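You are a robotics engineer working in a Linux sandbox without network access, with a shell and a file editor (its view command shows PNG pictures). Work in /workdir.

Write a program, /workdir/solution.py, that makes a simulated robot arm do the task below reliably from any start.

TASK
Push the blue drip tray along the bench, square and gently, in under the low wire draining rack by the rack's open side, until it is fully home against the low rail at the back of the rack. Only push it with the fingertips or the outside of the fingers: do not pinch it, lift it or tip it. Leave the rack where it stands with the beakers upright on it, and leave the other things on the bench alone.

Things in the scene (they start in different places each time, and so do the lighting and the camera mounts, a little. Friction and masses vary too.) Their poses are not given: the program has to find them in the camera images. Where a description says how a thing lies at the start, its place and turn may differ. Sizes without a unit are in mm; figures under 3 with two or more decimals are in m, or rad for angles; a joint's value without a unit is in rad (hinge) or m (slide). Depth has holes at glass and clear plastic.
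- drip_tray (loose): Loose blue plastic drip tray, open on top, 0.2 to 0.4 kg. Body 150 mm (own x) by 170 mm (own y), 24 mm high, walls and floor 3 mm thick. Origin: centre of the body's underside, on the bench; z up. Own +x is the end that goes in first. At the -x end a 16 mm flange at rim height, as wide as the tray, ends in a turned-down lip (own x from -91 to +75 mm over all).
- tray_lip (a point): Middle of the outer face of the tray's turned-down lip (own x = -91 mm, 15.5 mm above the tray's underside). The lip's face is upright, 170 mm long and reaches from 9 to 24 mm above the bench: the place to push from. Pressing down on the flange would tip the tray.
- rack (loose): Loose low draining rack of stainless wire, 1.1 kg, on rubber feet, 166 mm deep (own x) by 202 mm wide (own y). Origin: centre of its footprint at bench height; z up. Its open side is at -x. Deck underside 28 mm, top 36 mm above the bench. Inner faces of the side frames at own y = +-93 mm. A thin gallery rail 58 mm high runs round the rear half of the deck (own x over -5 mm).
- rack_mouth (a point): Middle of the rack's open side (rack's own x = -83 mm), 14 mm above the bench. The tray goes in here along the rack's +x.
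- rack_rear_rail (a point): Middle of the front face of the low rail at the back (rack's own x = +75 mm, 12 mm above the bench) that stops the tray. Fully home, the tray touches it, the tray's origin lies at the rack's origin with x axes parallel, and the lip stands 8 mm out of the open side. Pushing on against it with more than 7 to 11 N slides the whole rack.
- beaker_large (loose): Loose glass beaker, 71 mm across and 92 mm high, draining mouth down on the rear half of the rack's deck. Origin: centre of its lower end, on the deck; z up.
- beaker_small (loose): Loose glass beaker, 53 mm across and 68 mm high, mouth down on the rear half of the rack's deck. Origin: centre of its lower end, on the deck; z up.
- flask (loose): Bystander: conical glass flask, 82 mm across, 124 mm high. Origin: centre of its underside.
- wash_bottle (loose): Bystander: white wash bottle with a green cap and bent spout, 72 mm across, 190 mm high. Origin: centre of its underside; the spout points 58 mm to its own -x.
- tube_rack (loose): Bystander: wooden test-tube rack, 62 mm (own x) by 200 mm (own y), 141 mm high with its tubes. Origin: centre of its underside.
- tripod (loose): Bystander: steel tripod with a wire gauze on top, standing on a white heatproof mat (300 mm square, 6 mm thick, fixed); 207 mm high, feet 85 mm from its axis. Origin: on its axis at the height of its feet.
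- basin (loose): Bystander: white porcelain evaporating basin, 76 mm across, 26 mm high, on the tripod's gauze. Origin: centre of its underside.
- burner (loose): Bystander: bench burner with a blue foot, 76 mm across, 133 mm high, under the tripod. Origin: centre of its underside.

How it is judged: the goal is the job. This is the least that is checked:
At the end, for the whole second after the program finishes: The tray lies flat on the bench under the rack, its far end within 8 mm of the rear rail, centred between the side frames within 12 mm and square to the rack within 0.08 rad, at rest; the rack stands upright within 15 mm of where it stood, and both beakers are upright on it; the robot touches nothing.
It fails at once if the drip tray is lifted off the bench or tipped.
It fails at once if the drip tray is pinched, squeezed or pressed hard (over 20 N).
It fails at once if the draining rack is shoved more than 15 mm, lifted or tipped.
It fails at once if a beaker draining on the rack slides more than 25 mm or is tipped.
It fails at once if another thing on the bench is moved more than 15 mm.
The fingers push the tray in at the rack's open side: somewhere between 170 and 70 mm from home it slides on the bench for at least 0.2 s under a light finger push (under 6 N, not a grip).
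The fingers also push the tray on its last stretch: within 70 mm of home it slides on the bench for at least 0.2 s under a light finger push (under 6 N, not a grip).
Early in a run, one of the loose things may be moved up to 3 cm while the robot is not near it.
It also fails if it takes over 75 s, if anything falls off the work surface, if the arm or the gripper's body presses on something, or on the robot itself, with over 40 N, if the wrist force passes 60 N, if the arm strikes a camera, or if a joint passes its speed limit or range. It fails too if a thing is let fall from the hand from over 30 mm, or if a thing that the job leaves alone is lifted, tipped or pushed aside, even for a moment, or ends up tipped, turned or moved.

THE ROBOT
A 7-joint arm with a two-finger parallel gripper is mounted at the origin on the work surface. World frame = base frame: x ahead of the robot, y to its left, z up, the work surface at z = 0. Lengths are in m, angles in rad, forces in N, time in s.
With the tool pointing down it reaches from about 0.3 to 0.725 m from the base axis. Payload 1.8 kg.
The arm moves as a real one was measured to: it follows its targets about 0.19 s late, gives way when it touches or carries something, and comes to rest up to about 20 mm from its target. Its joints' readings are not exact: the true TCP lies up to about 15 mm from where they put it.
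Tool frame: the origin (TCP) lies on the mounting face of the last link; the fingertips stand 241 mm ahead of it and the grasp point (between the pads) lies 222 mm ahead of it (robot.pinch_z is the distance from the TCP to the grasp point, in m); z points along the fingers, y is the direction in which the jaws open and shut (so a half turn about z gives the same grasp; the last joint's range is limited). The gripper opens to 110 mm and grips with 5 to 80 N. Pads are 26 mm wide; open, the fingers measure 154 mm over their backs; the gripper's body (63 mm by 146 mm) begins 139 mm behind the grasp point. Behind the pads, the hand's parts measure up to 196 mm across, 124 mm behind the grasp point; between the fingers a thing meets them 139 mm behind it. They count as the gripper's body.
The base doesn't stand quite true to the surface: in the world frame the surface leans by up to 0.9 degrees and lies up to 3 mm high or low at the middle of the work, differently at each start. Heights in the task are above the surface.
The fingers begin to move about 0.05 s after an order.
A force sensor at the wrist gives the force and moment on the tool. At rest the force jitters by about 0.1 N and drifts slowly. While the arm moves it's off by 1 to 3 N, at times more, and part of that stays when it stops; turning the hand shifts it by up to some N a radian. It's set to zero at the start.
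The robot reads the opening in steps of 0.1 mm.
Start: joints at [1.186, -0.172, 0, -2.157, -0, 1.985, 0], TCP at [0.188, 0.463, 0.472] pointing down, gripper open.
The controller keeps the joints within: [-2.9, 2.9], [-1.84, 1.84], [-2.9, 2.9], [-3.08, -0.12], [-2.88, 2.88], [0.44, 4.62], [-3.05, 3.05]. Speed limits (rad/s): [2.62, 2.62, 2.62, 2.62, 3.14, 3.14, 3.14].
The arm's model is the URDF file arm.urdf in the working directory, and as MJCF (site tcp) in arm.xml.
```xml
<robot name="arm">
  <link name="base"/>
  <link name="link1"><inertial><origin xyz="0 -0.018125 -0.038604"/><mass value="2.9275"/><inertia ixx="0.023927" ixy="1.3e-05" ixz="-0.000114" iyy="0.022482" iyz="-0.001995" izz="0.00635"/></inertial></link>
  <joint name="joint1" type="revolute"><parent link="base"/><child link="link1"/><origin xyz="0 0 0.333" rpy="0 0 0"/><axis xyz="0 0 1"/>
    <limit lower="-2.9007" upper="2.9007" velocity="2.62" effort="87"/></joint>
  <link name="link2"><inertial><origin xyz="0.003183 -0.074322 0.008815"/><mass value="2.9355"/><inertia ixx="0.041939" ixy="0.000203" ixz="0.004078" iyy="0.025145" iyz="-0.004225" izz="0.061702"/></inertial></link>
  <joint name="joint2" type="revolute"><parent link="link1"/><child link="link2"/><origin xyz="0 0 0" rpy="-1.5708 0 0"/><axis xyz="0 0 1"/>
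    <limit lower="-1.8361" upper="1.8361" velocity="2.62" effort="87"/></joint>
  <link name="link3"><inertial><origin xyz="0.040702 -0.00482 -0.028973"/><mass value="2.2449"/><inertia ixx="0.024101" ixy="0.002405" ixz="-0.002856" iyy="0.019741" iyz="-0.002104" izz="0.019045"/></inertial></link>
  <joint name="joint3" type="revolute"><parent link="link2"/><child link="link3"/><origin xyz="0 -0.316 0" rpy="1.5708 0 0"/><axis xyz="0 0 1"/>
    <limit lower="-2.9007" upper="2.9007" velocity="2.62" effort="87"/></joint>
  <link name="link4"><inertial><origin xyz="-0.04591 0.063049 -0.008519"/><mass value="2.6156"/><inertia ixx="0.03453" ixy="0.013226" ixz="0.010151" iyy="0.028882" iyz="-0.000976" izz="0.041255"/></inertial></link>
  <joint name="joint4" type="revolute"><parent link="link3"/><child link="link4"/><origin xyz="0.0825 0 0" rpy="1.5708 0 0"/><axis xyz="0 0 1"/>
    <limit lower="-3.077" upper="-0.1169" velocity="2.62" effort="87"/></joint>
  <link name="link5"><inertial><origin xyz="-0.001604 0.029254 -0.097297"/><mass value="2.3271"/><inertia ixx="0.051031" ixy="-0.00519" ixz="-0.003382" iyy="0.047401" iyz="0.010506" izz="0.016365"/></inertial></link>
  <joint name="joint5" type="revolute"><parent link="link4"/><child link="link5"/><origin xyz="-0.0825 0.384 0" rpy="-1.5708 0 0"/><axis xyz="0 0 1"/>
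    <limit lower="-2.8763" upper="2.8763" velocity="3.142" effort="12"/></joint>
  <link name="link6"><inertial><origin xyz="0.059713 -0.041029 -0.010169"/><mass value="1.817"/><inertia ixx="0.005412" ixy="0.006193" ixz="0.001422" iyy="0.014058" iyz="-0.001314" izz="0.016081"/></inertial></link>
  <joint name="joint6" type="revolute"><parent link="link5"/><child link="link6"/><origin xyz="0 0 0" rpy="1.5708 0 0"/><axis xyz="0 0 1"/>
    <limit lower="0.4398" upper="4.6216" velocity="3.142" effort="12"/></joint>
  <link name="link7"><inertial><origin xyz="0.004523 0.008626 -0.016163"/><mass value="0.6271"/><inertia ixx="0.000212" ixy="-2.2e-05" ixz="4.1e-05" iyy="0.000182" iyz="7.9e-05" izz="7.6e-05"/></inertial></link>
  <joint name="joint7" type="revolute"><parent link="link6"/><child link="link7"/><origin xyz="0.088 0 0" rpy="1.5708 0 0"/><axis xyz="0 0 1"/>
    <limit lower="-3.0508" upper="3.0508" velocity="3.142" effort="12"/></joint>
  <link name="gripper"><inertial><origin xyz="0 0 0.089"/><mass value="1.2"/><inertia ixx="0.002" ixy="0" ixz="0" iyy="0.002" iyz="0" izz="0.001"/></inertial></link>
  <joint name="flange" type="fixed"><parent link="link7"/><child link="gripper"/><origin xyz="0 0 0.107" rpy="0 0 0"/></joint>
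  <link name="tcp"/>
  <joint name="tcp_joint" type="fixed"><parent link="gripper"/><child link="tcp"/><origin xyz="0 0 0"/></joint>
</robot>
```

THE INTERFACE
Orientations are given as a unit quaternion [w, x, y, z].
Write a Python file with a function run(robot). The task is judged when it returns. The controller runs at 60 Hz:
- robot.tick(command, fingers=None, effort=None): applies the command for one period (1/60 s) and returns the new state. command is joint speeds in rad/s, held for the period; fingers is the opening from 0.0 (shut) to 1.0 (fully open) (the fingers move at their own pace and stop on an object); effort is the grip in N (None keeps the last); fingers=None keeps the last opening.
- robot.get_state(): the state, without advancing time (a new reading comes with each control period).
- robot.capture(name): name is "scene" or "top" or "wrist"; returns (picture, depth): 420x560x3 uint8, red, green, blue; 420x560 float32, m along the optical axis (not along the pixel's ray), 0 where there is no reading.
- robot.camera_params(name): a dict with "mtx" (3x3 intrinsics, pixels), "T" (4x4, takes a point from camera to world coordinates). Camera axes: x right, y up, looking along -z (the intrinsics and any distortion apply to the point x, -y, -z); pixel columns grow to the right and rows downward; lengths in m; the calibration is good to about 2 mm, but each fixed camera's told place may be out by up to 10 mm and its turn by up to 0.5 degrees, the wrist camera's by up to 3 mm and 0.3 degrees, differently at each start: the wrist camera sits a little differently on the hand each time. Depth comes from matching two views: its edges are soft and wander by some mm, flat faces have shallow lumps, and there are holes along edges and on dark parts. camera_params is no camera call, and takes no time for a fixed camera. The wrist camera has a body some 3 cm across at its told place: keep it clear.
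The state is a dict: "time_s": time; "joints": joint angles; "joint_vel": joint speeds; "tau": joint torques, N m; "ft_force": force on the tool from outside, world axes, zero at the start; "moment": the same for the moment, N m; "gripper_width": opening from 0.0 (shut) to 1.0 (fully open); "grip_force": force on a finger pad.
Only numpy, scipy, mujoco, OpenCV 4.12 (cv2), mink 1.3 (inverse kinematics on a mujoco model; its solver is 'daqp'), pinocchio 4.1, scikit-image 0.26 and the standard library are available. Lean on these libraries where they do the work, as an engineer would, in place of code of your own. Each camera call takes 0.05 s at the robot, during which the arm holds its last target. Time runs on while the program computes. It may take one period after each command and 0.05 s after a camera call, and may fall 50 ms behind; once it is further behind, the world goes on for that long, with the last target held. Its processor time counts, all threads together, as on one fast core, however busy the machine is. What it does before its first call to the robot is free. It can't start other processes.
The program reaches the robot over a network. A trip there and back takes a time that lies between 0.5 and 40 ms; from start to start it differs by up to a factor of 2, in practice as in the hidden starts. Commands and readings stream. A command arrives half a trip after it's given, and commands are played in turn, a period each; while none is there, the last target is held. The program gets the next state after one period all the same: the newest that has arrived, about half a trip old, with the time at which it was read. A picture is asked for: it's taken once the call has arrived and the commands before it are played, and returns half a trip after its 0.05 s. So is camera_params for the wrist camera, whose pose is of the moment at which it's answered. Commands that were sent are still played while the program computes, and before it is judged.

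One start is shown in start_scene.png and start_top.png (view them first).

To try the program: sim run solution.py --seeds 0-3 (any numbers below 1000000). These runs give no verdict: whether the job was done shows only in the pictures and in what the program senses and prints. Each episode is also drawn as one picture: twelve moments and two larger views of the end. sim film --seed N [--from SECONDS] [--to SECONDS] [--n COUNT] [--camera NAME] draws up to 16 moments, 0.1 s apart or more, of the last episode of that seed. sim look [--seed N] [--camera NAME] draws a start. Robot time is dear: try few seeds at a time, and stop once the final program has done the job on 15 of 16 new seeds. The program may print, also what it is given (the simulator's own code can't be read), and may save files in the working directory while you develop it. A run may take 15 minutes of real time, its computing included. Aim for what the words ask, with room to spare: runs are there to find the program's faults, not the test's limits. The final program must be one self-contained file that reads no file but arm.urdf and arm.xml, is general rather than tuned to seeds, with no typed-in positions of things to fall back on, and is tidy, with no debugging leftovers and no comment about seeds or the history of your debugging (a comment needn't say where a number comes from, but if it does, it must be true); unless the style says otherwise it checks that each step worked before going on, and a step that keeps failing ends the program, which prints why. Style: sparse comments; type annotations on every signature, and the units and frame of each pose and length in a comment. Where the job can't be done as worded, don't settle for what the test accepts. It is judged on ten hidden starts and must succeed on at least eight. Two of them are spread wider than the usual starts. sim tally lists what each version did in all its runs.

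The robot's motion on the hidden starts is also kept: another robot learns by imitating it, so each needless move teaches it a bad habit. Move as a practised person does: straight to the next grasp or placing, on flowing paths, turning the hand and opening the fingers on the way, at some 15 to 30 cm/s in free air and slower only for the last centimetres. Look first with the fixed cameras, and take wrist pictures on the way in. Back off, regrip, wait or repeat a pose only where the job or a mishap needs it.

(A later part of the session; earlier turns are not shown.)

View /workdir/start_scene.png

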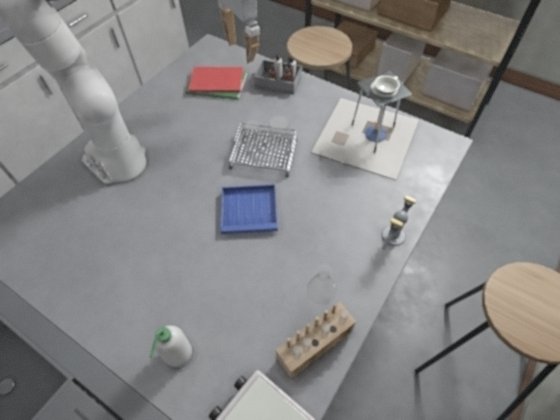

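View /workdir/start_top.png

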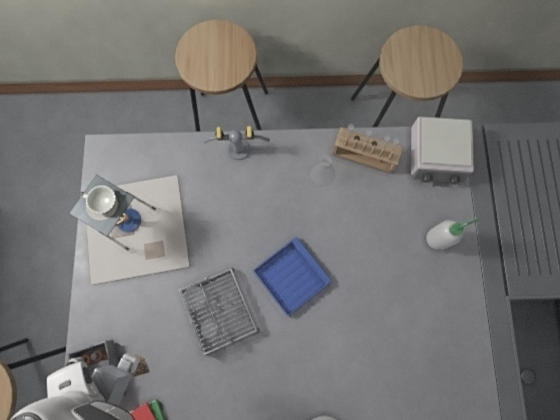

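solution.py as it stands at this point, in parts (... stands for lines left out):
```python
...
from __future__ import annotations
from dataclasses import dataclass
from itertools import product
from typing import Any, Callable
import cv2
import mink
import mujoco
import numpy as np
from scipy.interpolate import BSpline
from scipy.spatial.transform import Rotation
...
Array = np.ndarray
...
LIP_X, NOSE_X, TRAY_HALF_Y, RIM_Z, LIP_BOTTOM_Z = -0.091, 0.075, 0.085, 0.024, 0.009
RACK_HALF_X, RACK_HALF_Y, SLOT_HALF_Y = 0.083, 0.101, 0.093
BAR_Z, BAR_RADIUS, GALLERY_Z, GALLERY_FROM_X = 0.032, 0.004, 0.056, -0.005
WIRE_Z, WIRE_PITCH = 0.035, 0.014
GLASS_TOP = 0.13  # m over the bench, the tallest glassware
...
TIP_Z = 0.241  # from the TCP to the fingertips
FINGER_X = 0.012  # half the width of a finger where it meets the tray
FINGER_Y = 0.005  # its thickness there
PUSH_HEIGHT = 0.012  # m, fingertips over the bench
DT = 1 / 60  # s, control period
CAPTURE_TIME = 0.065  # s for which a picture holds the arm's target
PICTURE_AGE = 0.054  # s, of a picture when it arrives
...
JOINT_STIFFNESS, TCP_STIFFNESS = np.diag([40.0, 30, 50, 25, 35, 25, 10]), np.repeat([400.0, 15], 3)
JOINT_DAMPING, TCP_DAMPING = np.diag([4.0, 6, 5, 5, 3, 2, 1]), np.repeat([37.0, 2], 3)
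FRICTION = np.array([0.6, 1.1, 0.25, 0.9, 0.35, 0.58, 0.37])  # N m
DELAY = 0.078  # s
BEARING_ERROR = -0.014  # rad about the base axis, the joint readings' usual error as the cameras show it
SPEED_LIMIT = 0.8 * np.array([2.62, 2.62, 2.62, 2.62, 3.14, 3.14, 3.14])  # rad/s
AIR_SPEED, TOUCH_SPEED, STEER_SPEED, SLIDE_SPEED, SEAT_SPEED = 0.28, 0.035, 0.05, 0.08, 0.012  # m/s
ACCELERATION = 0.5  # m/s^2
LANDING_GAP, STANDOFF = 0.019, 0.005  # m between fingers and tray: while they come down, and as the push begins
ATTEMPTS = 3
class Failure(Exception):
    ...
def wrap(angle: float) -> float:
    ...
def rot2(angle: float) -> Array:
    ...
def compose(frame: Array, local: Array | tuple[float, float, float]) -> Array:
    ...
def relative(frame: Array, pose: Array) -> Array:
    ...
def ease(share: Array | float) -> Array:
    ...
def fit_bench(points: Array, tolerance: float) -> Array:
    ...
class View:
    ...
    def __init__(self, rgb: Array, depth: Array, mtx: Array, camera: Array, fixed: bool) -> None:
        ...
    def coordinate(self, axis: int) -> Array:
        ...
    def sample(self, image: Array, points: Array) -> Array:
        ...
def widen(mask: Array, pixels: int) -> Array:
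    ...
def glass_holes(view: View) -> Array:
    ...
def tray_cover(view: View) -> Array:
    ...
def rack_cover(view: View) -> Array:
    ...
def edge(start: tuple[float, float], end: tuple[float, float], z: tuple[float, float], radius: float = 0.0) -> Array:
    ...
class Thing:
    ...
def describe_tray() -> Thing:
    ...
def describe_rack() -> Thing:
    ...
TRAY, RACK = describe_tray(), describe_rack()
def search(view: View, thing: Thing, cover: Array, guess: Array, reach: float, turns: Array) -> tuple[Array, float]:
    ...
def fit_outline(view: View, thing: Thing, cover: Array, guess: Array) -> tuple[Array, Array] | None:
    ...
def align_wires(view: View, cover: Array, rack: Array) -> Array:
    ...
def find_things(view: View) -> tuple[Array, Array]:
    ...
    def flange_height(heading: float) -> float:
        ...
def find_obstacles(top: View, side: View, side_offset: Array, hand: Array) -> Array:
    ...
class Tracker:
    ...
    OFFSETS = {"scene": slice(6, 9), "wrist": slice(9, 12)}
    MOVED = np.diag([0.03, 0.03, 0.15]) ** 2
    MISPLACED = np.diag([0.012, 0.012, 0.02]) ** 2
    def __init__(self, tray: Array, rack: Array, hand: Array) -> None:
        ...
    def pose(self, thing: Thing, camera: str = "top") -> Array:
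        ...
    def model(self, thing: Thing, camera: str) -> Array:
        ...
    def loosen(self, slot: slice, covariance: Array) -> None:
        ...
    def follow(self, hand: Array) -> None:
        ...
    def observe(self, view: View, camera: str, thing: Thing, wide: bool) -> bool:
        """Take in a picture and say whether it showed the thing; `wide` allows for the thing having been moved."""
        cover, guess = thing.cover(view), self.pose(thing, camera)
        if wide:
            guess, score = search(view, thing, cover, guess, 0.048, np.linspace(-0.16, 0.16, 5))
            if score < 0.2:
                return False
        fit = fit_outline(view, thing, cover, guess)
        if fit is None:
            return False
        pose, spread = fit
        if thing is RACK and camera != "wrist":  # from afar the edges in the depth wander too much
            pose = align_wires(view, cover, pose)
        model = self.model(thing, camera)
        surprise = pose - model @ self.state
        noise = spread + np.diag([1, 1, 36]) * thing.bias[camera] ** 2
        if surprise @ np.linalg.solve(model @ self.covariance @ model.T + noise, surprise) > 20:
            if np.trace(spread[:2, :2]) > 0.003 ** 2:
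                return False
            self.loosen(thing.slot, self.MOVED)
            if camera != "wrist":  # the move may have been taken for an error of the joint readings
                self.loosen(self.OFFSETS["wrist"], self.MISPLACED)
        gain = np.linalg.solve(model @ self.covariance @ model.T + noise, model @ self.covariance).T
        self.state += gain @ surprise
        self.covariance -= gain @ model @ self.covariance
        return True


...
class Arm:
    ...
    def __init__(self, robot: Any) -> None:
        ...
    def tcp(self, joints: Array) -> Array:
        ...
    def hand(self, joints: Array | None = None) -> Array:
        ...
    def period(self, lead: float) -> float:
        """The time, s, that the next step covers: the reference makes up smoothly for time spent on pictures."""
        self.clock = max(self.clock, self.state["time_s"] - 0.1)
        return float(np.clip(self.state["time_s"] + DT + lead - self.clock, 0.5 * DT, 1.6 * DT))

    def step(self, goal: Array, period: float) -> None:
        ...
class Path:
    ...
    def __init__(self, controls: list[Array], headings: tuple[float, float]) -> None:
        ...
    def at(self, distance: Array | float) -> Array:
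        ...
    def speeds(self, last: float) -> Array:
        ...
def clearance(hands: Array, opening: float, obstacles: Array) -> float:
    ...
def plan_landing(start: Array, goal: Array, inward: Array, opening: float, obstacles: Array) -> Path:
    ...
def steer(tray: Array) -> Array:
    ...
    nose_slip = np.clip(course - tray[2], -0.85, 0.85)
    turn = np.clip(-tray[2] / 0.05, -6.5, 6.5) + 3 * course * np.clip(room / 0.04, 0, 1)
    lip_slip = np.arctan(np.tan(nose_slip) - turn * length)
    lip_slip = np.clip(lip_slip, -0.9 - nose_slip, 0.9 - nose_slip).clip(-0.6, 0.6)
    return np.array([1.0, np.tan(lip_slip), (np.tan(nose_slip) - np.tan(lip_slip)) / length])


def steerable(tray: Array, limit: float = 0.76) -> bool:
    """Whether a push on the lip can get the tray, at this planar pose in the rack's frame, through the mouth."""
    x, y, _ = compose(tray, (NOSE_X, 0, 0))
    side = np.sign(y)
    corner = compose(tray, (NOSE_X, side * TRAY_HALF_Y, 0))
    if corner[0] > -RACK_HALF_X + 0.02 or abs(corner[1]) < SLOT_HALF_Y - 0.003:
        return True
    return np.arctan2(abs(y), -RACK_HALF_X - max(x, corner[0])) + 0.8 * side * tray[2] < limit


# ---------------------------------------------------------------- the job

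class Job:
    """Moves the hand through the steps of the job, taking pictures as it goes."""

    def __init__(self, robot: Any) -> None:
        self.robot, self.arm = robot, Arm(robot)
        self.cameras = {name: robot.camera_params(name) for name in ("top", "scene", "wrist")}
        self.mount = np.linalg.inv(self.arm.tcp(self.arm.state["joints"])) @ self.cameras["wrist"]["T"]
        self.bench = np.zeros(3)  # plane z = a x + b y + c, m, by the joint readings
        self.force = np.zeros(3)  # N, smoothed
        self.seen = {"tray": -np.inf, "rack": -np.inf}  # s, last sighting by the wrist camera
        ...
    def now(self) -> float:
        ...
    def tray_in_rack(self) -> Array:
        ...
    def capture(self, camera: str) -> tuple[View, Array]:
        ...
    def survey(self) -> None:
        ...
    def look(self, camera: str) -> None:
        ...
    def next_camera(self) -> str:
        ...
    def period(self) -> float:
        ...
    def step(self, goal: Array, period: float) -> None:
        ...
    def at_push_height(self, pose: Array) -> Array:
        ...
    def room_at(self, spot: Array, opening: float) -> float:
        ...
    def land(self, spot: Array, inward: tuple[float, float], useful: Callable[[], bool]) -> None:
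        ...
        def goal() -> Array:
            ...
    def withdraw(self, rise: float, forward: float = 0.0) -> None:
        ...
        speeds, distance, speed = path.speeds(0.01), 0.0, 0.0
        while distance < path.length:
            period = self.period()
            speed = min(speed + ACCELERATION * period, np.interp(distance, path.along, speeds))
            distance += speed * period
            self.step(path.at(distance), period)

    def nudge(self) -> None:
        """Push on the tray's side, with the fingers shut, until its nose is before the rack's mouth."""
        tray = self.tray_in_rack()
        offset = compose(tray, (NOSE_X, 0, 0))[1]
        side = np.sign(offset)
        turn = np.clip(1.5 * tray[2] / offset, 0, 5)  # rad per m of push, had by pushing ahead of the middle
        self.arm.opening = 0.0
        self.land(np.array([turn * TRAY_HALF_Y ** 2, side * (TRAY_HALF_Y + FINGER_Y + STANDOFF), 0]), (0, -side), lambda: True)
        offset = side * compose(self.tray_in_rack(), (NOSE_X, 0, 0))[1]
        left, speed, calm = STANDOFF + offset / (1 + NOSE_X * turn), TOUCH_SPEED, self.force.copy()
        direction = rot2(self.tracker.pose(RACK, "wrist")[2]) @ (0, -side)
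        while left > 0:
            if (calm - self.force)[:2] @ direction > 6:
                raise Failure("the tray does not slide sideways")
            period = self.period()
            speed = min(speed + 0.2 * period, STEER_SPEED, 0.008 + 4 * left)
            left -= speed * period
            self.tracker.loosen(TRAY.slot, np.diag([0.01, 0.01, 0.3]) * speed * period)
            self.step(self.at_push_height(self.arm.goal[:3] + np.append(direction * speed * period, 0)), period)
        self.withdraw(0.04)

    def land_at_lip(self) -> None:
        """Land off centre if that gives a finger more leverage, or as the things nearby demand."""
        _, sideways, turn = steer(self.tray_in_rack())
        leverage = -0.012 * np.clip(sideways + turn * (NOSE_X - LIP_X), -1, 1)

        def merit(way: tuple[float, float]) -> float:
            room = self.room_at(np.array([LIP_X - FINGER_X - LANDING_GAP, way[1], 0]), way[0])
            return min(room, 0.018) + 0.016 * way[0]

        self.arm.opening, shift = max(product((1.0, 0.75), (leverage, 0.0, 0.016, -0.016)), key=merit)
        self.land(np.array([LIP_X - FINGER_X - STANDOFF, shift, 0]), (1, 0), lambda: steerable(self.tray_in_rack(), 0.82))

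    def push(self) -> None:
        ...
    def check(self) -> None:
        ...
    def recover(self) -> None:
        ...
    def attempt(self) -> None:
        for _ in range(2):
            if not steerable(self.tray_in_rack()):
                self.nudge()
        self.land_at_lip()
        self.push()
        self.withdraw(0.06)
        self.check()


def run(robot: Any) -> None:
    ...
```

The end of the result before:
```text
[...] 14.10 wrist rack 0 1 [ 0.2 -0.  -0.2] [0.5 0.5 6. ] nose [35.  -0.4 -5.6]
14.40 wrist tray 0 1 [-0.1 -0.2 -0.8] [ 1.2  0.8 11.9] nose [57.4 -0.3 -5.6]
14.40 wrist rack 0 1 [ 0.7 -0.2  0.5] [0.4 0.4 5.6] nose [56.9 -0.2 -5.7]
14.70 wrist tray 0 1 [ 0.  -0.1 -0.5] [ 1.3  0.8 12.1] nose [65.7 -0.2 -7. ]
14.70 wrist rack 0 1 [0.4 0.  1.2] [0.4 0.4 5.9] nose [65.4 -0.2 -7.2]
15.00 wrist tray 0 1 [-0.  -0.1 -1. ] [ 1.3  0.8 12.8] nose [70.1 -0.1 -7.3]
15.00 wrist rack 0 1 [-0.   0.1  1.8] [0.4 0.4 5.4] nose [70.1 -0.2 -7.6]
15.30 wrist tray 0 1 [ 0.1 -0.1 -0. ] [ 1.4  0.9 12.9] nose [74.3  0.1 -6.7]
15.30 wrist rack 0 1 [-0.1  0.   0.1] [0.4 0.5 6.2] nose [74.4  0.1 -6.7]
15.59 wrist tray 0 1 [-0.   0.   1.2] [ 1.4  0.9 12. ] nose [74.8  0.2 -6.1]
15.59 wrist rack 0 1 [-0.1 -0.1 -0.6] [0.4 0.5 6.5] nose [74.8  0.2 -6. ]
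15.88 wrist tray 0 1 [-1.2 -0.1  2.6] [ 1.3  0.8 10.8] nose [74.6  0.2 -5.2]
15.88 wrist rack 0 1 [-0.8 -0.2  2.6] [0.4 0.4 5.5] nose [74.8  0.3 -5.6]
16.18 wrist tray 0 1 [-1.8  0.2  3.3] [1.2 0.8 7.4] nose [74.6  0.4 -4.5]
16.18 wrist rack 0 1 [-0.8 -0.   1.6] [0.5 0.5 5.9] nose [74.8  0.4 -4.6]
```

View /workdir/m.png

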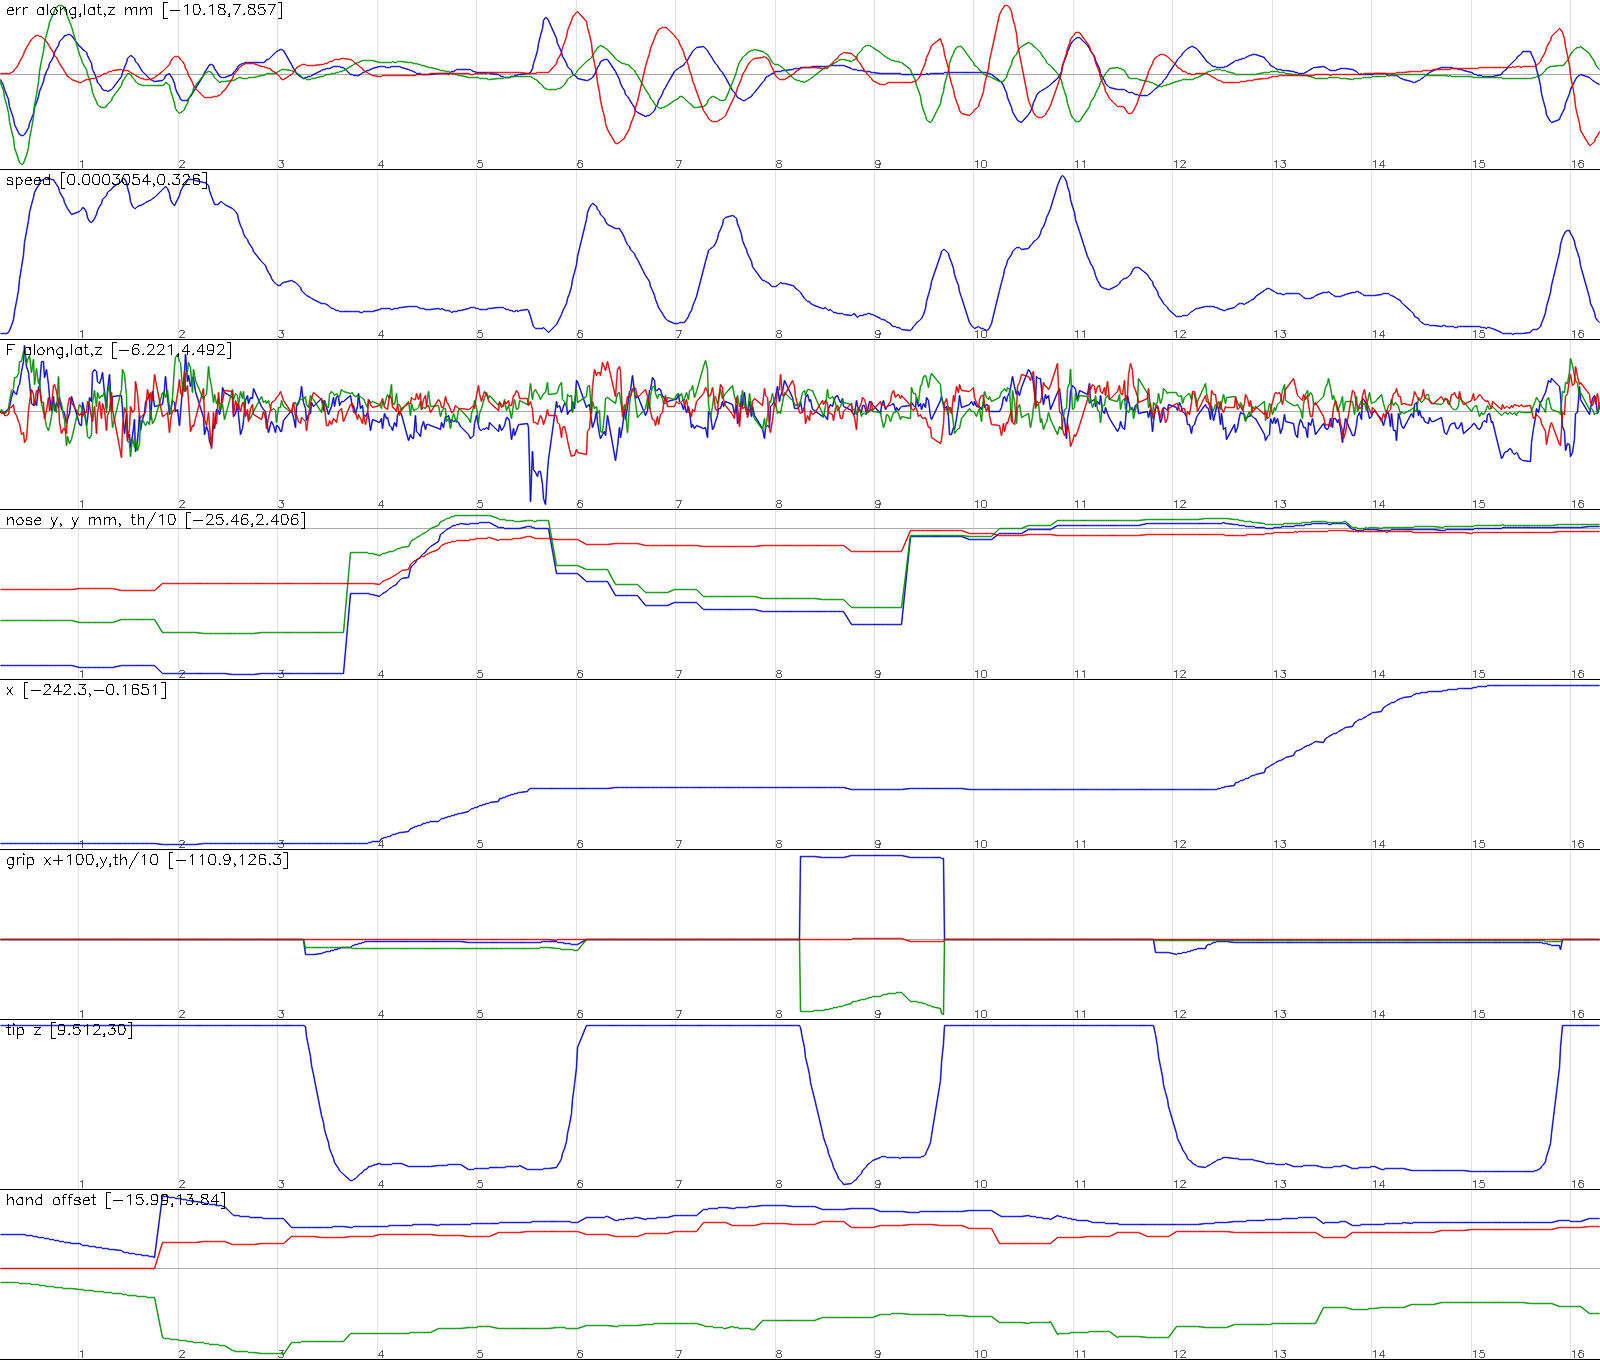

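```bash
cd /workdir; cat > e6.py <<'E'
exec(open("ed.py").read())
rep("""            guess, score = search(view, thing, cover, guess, 0.048, np.linspace(-0.16, 0.16, 5))
            if score < 0.2:
                return False
""","""            found, score = search(view, thing, cover, guess, 0.048, np.linspace(-0.16, 0.16, 5))
            guess = found if score > 0.2 else guess
""")
rep('self.state["time_s"] - 0.1)','self.state["time_s"] - (0.1 if self.speed.any() else 0.0))')
rep("limit: float = 0.76) -> bool","limit: float) -> bool")
rep('''can get the tray, at this planar pose in the rack's frame, through the mouth."""''','''can get the tray, at this planar pose in the rack's frame, through the mouth.

    `limit`, rad, bounds the swerve that its nose has to make.
    """''')
between("    def nudge(self)","    def land_at_lip",'''    def nudge_spot(self, gap: float) -> Array:
        """The planar pose, in the tray's frame, `gap` m off its outer side; ahead of the middle, to turn it as well."""
        tray = self.tray_in_rack()
        offset = compose(tray, (NOSE_X, 0, 0))[1]
        turn = np.clip(1.5 * tray[2] / offset, 0, 5)  # rad per m of push
        return np.array([turn * TRAY_HALF_Y ** 2, np.sign(offset) * (TRAY_HALF_Y + FINGER_Y + gap), 0])

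    def needs_nudge(self, limit: float) -> bool:
        return not steerable(self.tray_in_rack(), limit) and self.room_at(self.nudge_spot(LANDING_GAP), 0.0) > 0.008

    def nudge(self) -> None:
        """Push on the tray's side, with the fingers shut, until its nose is before the rack's mouth."""
        spot = self.nudge_spot(STANDOFF)
        side, turn = np.sign(spot[1]), spot[0] / TRAY_HALF_Y ** 2
        self.arm.opening = 0.0
        self.land(spot, (0, -side), lambda: True)
        stroke = side * compose(self.tray_in_rack(), (NOSE_X, 0, 0))[1] / (1 + NOSE_X * turn)  # m
        left, speed, calm = STANDOFF + stroke, TOUCH_SPEED, self.force.copy()
        direction = rot2(self.tracker.pose(RACK, "wrist")[2]) @ (0, -side)
        while left > 0:
            if (calm - self.force)[:2] @ direction > 5:
                raise Failure("the tray does not slide sideways")
            period = self.period()
            speed = min(speed + 0.2 * period, STEER_SPEED, 0.008 + 4 * left)
            advance = speed * period
            left -= advance
            if left < stroke:
                self.tracker.state[TRAY.slot] += np.append(direction, -side * turn) * advance
                self.tracker.loosen(TRAY.slot, np.diag([0.003, 0.003, 0.2]) * advance)
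            self.step(self.at_push_height(self.arm.goal[:3] + np.append(direction * advance, 0)), period)
        self.withdraw(0.04)

''')
rep("lambda: steerable(self.tray_in_rack(), 0.82))","lambda: not self.needs_nudge(0.84))")
rep("if not steerable(self.tray_in_rack()):","if self.needs_nudge(0.78):")
rep('''taking pictures as it goes."""
''','''taking pictures as it goes."""
    tracker: Tracker
    obstacles: Array  # (n, 3) points, m
''')
open("solution.py","w").write(s)
E
python e6.py; awk 'length>120{print FILENAME": "FNR": "length}' solution.py; sed -n '/^# -* moving/,$p' solution.py
```

```text
solution.py: 218: 123
solution.py: 275: 126
solution.py: 297: 121
solution.py: 487: 126
solution.py: 522: 124
# ---------------------------------------------------------------- moving

class Arm:
    """Makes the hand follow a reference that is given one period at a time."""

    def __init__(self, robot: Any) -> None:
        self.robot = robot
        self.model = mujoco.MjModel.from_xml_path("arm.xml")
        self.state = robot.get_state()
        joints = np.array(self.state["joints"])
        self.reference = mink.Configuration(self.model, joints)
        self.measured = mink.Configuration(self.model, joints)
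        self.task = mink.FrameTask("tcp", "site", position_cost=1.0, orientation_cost=0.5)
        self.posture = mink.PostureTask(self.model, cost=[0, 0, 0.05, 0, 0, 0, 0])
        self.posture.set_target(joints)
        self.limits = [mink.ConfigurationLimit(self.model, min_distance_from_limits=0.05)]
        self.target = joints.copy()
        self.speed, self.acceleration, self.drive, self.integral = np.zeros((4, 7))
        self.clock = self.state["time_s"]
        self.history = [(self.clock, joints)]
        self.goal = self.hand()
        self.opening = 1.0

    def tcp(self, joints: Array) -> Array:
        """The TCP's 4x4 pose, m, by the joint readings."""
        self.measured.update(joints)
        return self.measured.get_transform_frame_to_world("tcp", "site").as_matrix()

    def hand(self, joints: Array | None = None) -> Array:
        """The hand pose by the joint readings, with the heading unwrapped."""
        joints = self.state["joints"] if joints is None else joints
        tcp = self.tcp(joints)
        x, y, z = tcp[:3, 3] + TIP_Z * tcp[:3, 2]
        rough = joints[0] + joints[2] - joints[6]
        return np.array([x, y, rough + wrap(np.arctan2(tcp[1, 0], tcp[0, 0]) - rough), z])

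    def period(self, lead: float) -> float:
        """The time, s, that the next step covers: the reference makes up smoothly for time spent on pictures."""
        self.clock = max(self.clock, self.state["time_s"] - (0.1 if self.speed.any() else 0.0))
        return float(np.clip(self.state["time_s"] + DT + lead - self.clock, 0.5 * DT, 1.6 * DT))

    def step(self, goal: Array, period: float) -> None:
        """One control period towards the hand pose `goal`, making up for the arm's lag and friction."""
        c, s = np.cos(goal[2]), np.sin(goal[2])
        self.task.set_target(mink.SE3.from_matrix(np.array(
            [[c, s, 0, goal[0]], [s, -c, 0, goal[1]], [0, 0, -1, goal[3] + TIP_Z], [0, 0, 0, 1]])))
        speed = mink.solve_ik(self.reference, [self.task, self.posture], period, "daqp", 1e-5, limits=self.limits)
        speed = np.clip(speed, -SPEED_LIMIT, SPEED_LIMIT)
        self.reference.integrate_inplace(speed, period)
        self.acceleration += 0.2 * ((speed - self.speed) / period - self.acceleration)
        self.goal, self.speed, self.clock = goal.copy(), speed, self.clock + period
        self.history = self.history[-30:] + [(self.clock, self.reference.q)]

        times, past = zip(*self.history)
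        due = [np.interp(self.state["time_s"] - DELAY, times, joint) for joint in np.transpose(past)]
        error = np.subtract(due, self.state["joints"])
        jacobian = self.reference.get_frame_jacobian("tcp", "site")
        stiffness = JOINT_STIFFNESS + jacobian.T @ (TCP_STIFFNESS[:, None] * jacobian)
        damping = JOINT_DAMPING + jacobian.T @ (TCP_DAMPING[:, None] * jacobian)
        inertia = np.zeros(7)
        mujoco.mj_makeM(self.model, self.reference.data)
        mujoco.mj_mulM(self.model, self.reference.data, inertia, self.acceleration)
        friction = FRICTION * np.tanh((speed + 2 * error) / 0.01)
        self.drive += 0.4 * (friction + inertia + 0.2 * stiffness @ error - self.drive)
        self.integral = np.clip(self.integral + 2 * period * stiffness @ error, -4, 4)
        wanted = self.reference.q + np.linalg.solve(stiffness, damping @ speed + self.drive + self.integral)
        wanted = np.clip(wanted, *(self.model.jnt_range + (0.02, -0.02)).T)
        command = np.clip((wanted - self.target) / DT, -SPEED_LIMIT, SPEED_LIMIT)
        self.target += command * DT
        self.state = self.robot.tick(command, fingers=self.opening)


class Path:
    """A smooth curve of hand poses, shaped by (x, y, z) control points, m, along which the heading turns."""

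    def __init__(self, controls: list[Array], headings: tuple[float, float]) -> None:
        degree = min(3, len(controls) - 1)
        knots = np.r_[[0] * degree, np.linspace(0, 1, len(controls) - degree + 1), [1] * degree]
        points = BSpline(knots, np.array(controls), degree)(np.linspace(0, 1, 400))
        self.along = np.r_[0, np.cumsum(np.linalg.norm(np.diff(points, axis=0), axis=1))]  # m
        self.length = self.along[-1]
        heading = headings[0] + (headings[1] - headings[0]) * ease(self.along / (0.85 * self.length))
        self.poses = np.c_[points[:, :2], heading, points[:, 2]]

    def at(self, distance: Array | float) -> Array:
        return np.stack([np.interp(distance, self.along, column) for column in self.poses.T], axis=-1)

    def speeds(self, last: float) -> Array:
        """The speed, m/s, at each of its points: slower in bends and quick turns, and down to `last` at the end."""
        slope = np.gradient(self.poses, self.along, axis=0)
        bend = np.linalg.norm(np.gradient(slope[:, [0, 1, 3]], self.along, axis=0), axis=1)
        limit = np.minimum(np.sqrt(ACCELERATION / (bend + 1e-6)), 1.6 / (abs(slope[:, 2]).max() + 1e-6)).clip(0.02, AIR_SPEED)
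        limit[-1] = last
        braking = 1.2 * ACCELERATION * self.along
        return np.sqrt(np.minimum.accumulate((limit ** 2 + braking)[::-1])[::-1] - braking)


def clearance(hands: Array, opening: float, obstacles: Array) -> float:
    """The least distance, m, between the obstacle points and the hand at any of the (n, 4) hand poses."""
    x, y, heading, z = hands.T[..., None]
    dx, dy, up = obstacles[:, 0] - x, obstacles[:, 1] - y, obstacles[:, 2] - z
    ahead, aside = dx * np.cos(heading) + dy * np.sin(heading), abs(dy * np.cos(heading) - dx * np.sin(heading))
    jaw = 0.055 * opening
    # Tapering fingers, body, wrist with camera: (rear, front, half width, underside), m from the fingertips.
    boxes = ((-0.011, 0.011, jaw + 0.011, 0.0), (-0.013, 0.013, jaw + 0.022, 0.05),
             (-0.032, 0.032, max(jaw + 0.043, 0.073), 0.125), (-0.05, 0.095, 0.06, 0.195))
    return min(np.sqrt(np.maximum(rear - ahead, ahead - front).clip(0) ** 2 + (aside - half).clip(0) ** 2
                       + (under - up).clip(0) ** 2).min(initial=1.0) for rear, front, half, under in boxes)


def plan_landing(start: Array, goal: Array, inward: Array, opening: float, obstacles: Array) -> Path:
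    """A short, clear path between hand poses that comes down and ends moving along the unit vector `inward` (x, y)."""
    first, last = start[[0, 1, 3]], goal[[0, 1, 3]]
    behind = last - np.append(inward, 0) * (LANDING_GAP - STANDOFF)
    lift = [first + (0, 0, 0.06)] if first[2] < 0.08 else []
    paths = []
    for height, rise, bow in product((0.07, 0.12, 0.18, 0.25), (0.0, 0.08), (0.0, 0.07, 0.14)):
        above = behind + (0, 0, height)
        middle = ((lift[0] if lift else first) + above) / 2 + (0, 0, rise)
        middle[:2] *= 1 - bow / np.linalg.norm(middle[:2])
        paths.append(Path([first, *lift, middle, above, behind + (0, 0, 0.04), behind, last], (start[2], goal[2])))
    near = np.all(abs(obstacles[:, :2] - (first + last)[:2] / 2) < abs(first - last)[:2] / 2 + 0.2, axis=1)
    best = -np.inf, paths[0]
    for path in sorted(paths, key=lambda path: path.length):
        # The last stretch, which all paths share, needs less room than the flight before it.
        hands = path.at(np.linspace(0.1, 1, 20) * (path.length - 0.05))
        room = min(clearance(hands[:-4], opening, obstacles[near]) - 0.025, clearance(hands[-4:], opening, obstacles[near]))
        if room > best[0] + 0.004:
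            best = room, path
        if room > 0.025:
            break
    if best[0] < 0.003:
        raise Failure("no clear way to the tray")
    return best[1]


def steer(tray: Array) -> Array:
    """For the tray's planar pose in the rack's frame: the lip's motion (forward, left, turn) per m of push.

    The nose heads for the rack's centre line while the tray squares up, within what two pushing fingers can do.
    """
    nose = compose(tray, (NOSE_X, 0, 0))
    room, length = -RACK_HALF_X - nose[0] - 0.015, NOSE_X - LIP_X
    course = -np.arctan(nose[1] / max(0.4 * room, np.interp(room, (-0.05, -0.02), (0.03, 0.012))))
    nose_slip = np.clip(course - tray[2], -0.85, 0.85)
    turn = np.clip(-tray[2] / 0.05, -6.5, 6.5) + 3 * course * np.clip(room / 0.04, 0, 1)
    lip_slip = np.arctan(np.tan(nose_slip) - turn * length)
    lip_slip = np.clip(lip_slip, -0.9 - nose_slip, 0.9 - nose_slip).clip(-0.6, 0.6)
    return np.array([1.0, np.tan(lip_slip), (np.tan(nose_slip) - np.tan(lip_slip)) / length])


def steerable(tray: Array, limit: float) -> bool:
    """Whether a push on the lip can get the tray, at this planar pose in the rack's frame, through the mouth.

    `limit`, rad, bounds the swerve that its nose has to make.
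    """
    x, y, _ = compose(tray, (NOSE_X, 0, 0))
    side = np.sign(y)
    corner = compose(tray, (NOSE_X, side * TRAY_HALF_Y, 0))
    if corner[0] > -RACK_HALF_X + 0.02 or abs(corner[1]) < SLOT_HALF_Y - 0.003:
        return True
    return np.arctan2(abs(y), -RACK_HALF_X - max(x, corner[0])) + 0.8 * side * tray[2] < limit


# ---------------------------------------------------------------- the job

class Job:
    """Moves the hand through the steps of the job, taking pictures as it goes."""
    tracker: Tracker
    obstacles: Array  # (n, 3) points, m

    def __init__(self, robot: Any) -> None:
        self.robot, self.arm = robot, Arm(robot)
        self.cameras = {name: robot.camera_params(name) for name in ("top", "scene", "wrist")}
        self.mount = np.linalg.inv(self.arm.tcp(self.arm.state["joints"])) @ self.cameras["wrist"]["T"]
        self.bench = np.zeros(3)  # plane z = a x + b y + c, m, by the joint readings
        self.force = np.zeros(3)  # N, smoothed
        self.seen = {"tray": -np.inf, "rack": -np.inf}  # s, last sighting by the wrist camera
        self.pictures, self.picture_due = 0, 0.0
        self.inward = (1.0, 0.0)  # the way the fingers last closed in on the tray, in its frame

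    @property
    def now(self) -> float:
        return self.arm.state["time_s"]

    def tray_in_rack(self) -> Array:
        return relative(self.tracker.pose(RACK), self.tracker.pose(TRAY))

    def capture(self, camera: str) -> tuple[View, Array]:
        """A picture, and the hand pose at the moment it was taken."""
        before = self.arm.state
        rgb, depth = self.robot.capture(camera)
        after = self.arm.state = self.robot.get_state()
        share = 1 - PICTURE_AGE / max(after["time_s"] - before["time_s"], PICTURE_AGE)
        joints = before["joints"] + share * (after["joints"] - before["joints"])
        pose = self.arm.tcp(joints) @ self.mount if camera == "wrist" else self.cameras[camera]["T"]
        return View(rgb, depth, self.cameras[camera]["mtx"], pose, camera != "wrist"), self.arm.hand(joints)

    def survey(self) -> None:
        """Find everything with the fixed cameras."""
        views = {camera: self.capture(camera)[0] for camera in ("top", "scene")}
        try:
            tray, rack = find_things(views["top"])
        except Failure:
            tray, rack = find_things(views["scene"])
        self.tracker = Tracker(tray, rack, self.arm.hand())
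        for thing in (TRAY, RACK):
            if not any([self.tracker.observe(view, camera, thing, True) for camera, view in views.items()]):
                raise Failure(f"cannot make out the {thing.name}")
        side_offset = (self.tracker.pose(TRAY, "scene") - self.tracker.pose(TRAY))[:2]
        self.obstacles = find_obstacles(views["top"], views["scene"], side_offset, self.arm.hand())
        self.picture_due = self.now + 0.8

    def look(self, camera: str) -> None:
        try:
            view, hand = self.capture(camera)
        except Failure:
            return
        self.tracker.follow(hand)
        for thing in (TRAY, RACK):
            may_have_moved = not self.tracker.carrying or (thing is RACK and camera != "wrist")
            wide = may_have_moved and self.tray_in_rack()[0] < -0.12
            if self.tracker.observe(view, camera, thing, wide) and camera == "wrist":
                self.seen[thing.name] = self.now
        if camera == "wrist" and np.hypot(*view.bench[:2]) < 0.06:
            self.bench = view.bench

    def next_camera(self) -> str:
        """The wrist camera when the tray is in its view; the fixed ones too until the tray is in the mouth."""
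        tray = relative(self.tracker.hand, self.tracker.pose(TRAY, "wrist"))
        if np.hypot(*tray[:2]) > 0.3:
            return "top"
        if self.tray_in_rack()[0] > (-RACK_HALF_X - NOSE_X if self.tracker.carrying else -0.12):
            return "wrist"
        return ("wrist", "top", "wrist", "scene")[self.pictures % 4]

    def period(self) -> float:
        return self.arm.period(CAPTURE_TIME / 2 if self.now > self.picture_due - 3 * DT else 0.0)

    def step(self, goal: Array, period: float) -> None:
        """One control period towards the hand pose `goal`, then a picture if one is due."""
        self.arm.step(goal, period)
        self.force += 0.15 * (self.arm.state["ft_force"] - self.force)
        self.tracker.follow(self.arm.hand())
        if self.now >= self.picture_due:
            camera = self.next_camera()
            self.look(camera)
            self.pictures += 1
            self.picture_due = self.now + (0.22 if self.arm.goal[3] < 0.16 else 0.35)

    def at_push_height(self, pose: Array) -> Array:
        """The hand pose that has this planar pose and the fingertips just clear of the bench."""
        return np.append(pose, self.bench @ (pose[0], pose[1], 1) + PUSH_HEIGHT)

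    def room_at(self, spot: Array, opening: float) -> float:
        """The hand's clearance, m, with the fingers down at this planar pose in the tray's frame."""
        hand = np.append(compose(self.tracker.pose(TRAY), spot), PUSH_HEIGHT)
        return clearance(hand[None], opening, self.obstacles)

    def land(self, spot: Array, inward: tuple[float, float], useful: Callable[[], bool]) -> None:
        """Bring the fingers down to the planar pose `spot`, arriving along `inward`; both are in the tray's frame."""
        def goal() -> Array:
            pose = compose(self.tracker.pose(TRAY, "wrist"), spot)
            bearing = np.arctan2(pose[1], pose[0])
            pose[2] = bearing + wrap(pose[2] - bearing)  # the last joint's range lies about the arm's bearing
            return self.at_push_height(pose)

        self.inward = inward
        planned, above = goal(), spot - np.append(inward, 0) * (LANDING_GAP - STANDOFF)
        path = plan_landing(self.arm.goal, planned, rot2(planned[2]) @ inward, self.arm.opening, self.obstacles)
        speeds, began = path.speeds(TOUCH_SPEED), self.now
        distance = speed = 0.0
        shift, wanted, calm = np.zeros(4), np.zeros(4), self.force.copy()
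        while distance < path.length:
            period = self.period()
            miss = goal() - planned - wanted
            wanted += miss * min(6 * period, 1)
            shift += (wanted - shift) * min(8 * period, 1)
            limit = min(np.interp(distance, path.along, speeds), TOUCH_SPEED + 1.6 * (path.length - distance))
            height = path.at(distance)[3] - planned[3]
            if height > 0.04:
                calm += 0.05 * (self.force - calm)
            elif distance > path.length / 2 and self.force[2] - calm[2] > 5:
                raise Failure("the fingers came down on something")
            unsure = self.now - self.seen["tray"] > 1.5 or np.hypot(*(planned + shift - goal())[:2]) > 0.008
            if unsure and distance > path.length / 2:
                limit = min(limit, np.sqrt(2 * ACCELERATION * max(height - 0.035, 0)))
            if not useful() or self.room_at(above, self.arm.opening) < 0.003:
                limit = 0.0
                if speed <= 0:
                    raise Failure("the tray no longer lies as planned for")
            if self.now > began + 10:
                raise Failure("the wrist camera does not find the tray")
            speed += np.clip(limit - speed, -2 * ACCELERATION * period, ACCELERATION * period)
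            distance += speed * period
            self.step(path.at(distance) + shift * ease(distance / (0.5 * path.length)), period)

    def withdraw(self, rise: float, forward: float = 0.0) -> None:
        """Leave the tray the way the fingers came, rise by `rise` m and then go `forward` m along the heading."""
        self.tracker.carrying = False
        start = self.arm.goal
        first, back = start[[0, 1, 3]], -np.append(rot2(start[2]) @ self.inward, 0)
        controls = [first, first + 0.02 * back, first + 0.028 * back + (0, 0, rise)]
        if forward > 0:
            controls.append(first + (*rot2(start[2]) @ (forward, 0), rise))
        path = Path(controls, (start[2], start[2]))
        speeds, distance, speed = path.speeds(0.01), 0.0, 0.0
        while distance < path.length:
            period = self.period()
            speed = min(speed + ACCELERATION * period, np.interp(distance, path.along, speeds))
            distance += speed * period
            self.step(path.at(distance), period)

    def nudge_spot(self, gap: float) -> Array:
        """The planar pose, in the tray's frame, `gap` m off its outer side; ahead of the middle, to turn it as well."""
        tray = self.tray_in_rack()
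        offset = compose(tray, (NOSE_X, 0, 0))[1]
        turn = np.clip(1.5 * tray[2] / offset, 0, 5)  # rad per m of push
        return np.array([turn * TRAY_HALF_Y ** 2, np.sign(offset) * (TRAY_HALF_Y + FINGER_Y + gap), 0])

    def needs_nudge(self, limit: float) -> bool:
        return not steerable(self.tray_in_rack(), limit) and self.room_at(self.nudge_spot(LANDING_GAP), 0.0) > 0.008

    def nudge(self) -> None:
        """Push on the tray's side, with the fingers shut, until its nose is before the rack's mouth."""
        spot = self.nudge_spot(STANDOFF)
        side, turn = np.sign(spot[1]), spot[0] / TRAY_HALF_Y ** 2
        self.arm.opening = 0.0
        self.land(spot, (0, -side), lambda: True)
        stroke = side * compose(self.tray_in_rack(), (NOSE_X, 0, 0))[1] / (1 + NOSE_X * turn)  # m
        left, speed, calm = STANDOFF + stroke, TOUCH_SPEED, self.force.copy()
        direction = rot2(self.tracker.pose(RACK, "wrist")[2]) @ (0, -side)
        while left > 0:
            if (calm - self.force)[:2] @ direction > 5:
                raise Failure("the tray does not slide sideways")
            period = self.period()
            speed = min(speed + 0.2 * period, STEER_SPEED, 0.008 + 4 * left)
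            advance = speed * period
            left -= advance
            if left < stroke:
                self.tracker.state[TRAY.slot] += np.append(direction, -side * turn) * advance
                self.tracker.loosen(TRAY.slot, np.diag([0.003, 0.003, 0.2]) * advance)
            self.step(self.at_push_height(self.arm.goal[:3] + np.append(direction * advance, 0)), period)
        self.withdraw(0.04)

    def land_at_lip(self) -> None:
        """Land off centre if that gives a finger more leverage, or as the things nearby demand."""
        _, sideways, turn = steer(self.tray_in_rack())
        leverage = -0.012 * np.clip(sideways + turn * (NOSE_X - LIP_X), -1, 1)

        def merit(way: tuple[float, float]) -> float:
            room = self.room_at(np.array([LIP_X - FINGER_X - LANDING_GAP, way[1], 0]), way[0])
            return min(room, 0.018) + 0.016 * way[0]

        self.arm.opening, shift = max(product((1.0, 0.75), (leverage, 0.0, 0.016, -0.016)), key=merit)
        self.land(np.array([LIP_X - FINGER_X - STANDOFF, shift, 0]), (1, 0), lambda: not self.needs_nudge(0.84))

    def push(self) -> None:
        """Steer the tray in through the mouth and on until the rear rail is felt."""
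        tracker = self.tracker
        speed, motion, calm = TOUCH_SPEED, np.array([1.0, 0, 0]), self.force.copy()
        resistances: list[float] = []
        deadline = self.now + 15
        while self.now < deadline:
            period, hand = self.period(), self.arm.goal
            grip = relative(tracker.hand, tracker.pose(TRAY, "wrist"))
            tracker.carrying |= compose(grip, (LIP_X, 0, 0))[0] < FINGER_X
            # Steering acts on where the tray will be once the arm has caught up with its reference.
            tray = compose(hand, grip) if tracker.carrying else tracker.pose(TRAY, "wrist")
            ahead = relative(tracker.pose(RACK, "wrist"), tray)
            to_go = -self.tray_in_rack()[0]

            if tracker.carrying:
                resistances.append((calm - self.force)[:2] @ rot2(hand[2])[:, 0])
                extra = resistances[-1] - np.median(resistances[-80:-15] or [1.0])
                lag = relative(tracker.hand, hand)[0] - speed * (DELAY + self.arm.clock - self.now)
                stopped = extra > 3.5 or (len(resistances) > 25 and extra > 1.7 and lag > 0.002)
                if to_go < 0.004 and (stopped or ahead[0] > 0.008):
                    return
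                if (stopped and to_go < 0.19) or resistances[-1] > 6:
                    raise Failure(f"the tray is blocked {1000 * to_go:.0f} mm from home")
                if not steerable(ahead, 1.2):
                    raise Failure("the tray is going to miss the mouth")
                motion += (steer(ahead) - motion) * min(9 * period, 1)

            cruise = np.interp(ahead[0], (-0.16, -0.13), (STEER_SPEED, SLIDE_SPEED))
            limit = min(cruise, max(SEAT_SPEED, 3 * (-ahead[0] - 0.002)))
            speed = min(speed + 0.15 * period, limit)
            advance = speed * period / np.hypot(1, 0.7 * motion[1])
            lip = compose(tray, (LIP_X, 0, 0))
            goal = compose(compose(lip, motion * advance), relative(lip, hand))
            goal[2] = hand[2] + (motion[2] + grip[2] / 0.04) * advance
            goal = self.at_push_height(goal)
            goal[3] = hand[3] + (goal[3] - hand[3]) * min(3 * period, 1)
            self.step(goal, period)
        raise Failure("the push takes too long")

    def check(self) -> None:
        """Confirm with the wrist camera that the tray is home."""
        if self.now - min(self.seen.values()) > 0.4:
            self.look("wrist")
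        x, y, turn = self.tray_in_rack()
        report = f"{-1000 * x:.1f} mm from the rail, {1000 * y:.1f} mm off centre, turned {turn:.3f} rad"
        if self.now - min(self.seen.values()) > 1:
            raise Failure("cannot see whether the tray is home")
        if x < -0.004 or abs(y) > 0.009 or abs(turn) > 0.04:
            raise Failure(f"the tray is not home: {report}")
        print(f"The tray is home: {report}.")

    def recover(self) -> None:
        """After a mishap near the bench, get clear and look at the tray's nose and the rack's mouth from above."""
        if self.arm.goal[3] > 0.05:
            return
        for thing in (TRAY, RACK):
            self.tracker.loosen(thing.slot, Tracker.MISPLACED)
        to_mouth = -RACK_HALF_X - relative(self.tracker.pose(RACK, "wrist"), self.arm.goal)[0]
        self.withdraw(0.11, to_mouth - 0.09 if to_mouth < 0.2 else 0.0)

    def attempt(self) -> None:
        for _ in range(2):
            if self.needs_nudge(0.78):
                self.nudge()
        self.land_at_lip()
        self.push()
        self.withdraw(0.06)
        self.check()


def run(robot: Any) -> None:
    job = Job(robot)
    for step in (job.survey, job.attempt):
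        for _ in range(ATTEMPTS):
            try:
                step()
                break
            except Failure as failure:
                print(f"At {job.now:.1f} s: {failure}.")
                job.recover()
        else:
            print("Giving up.")
            return
```

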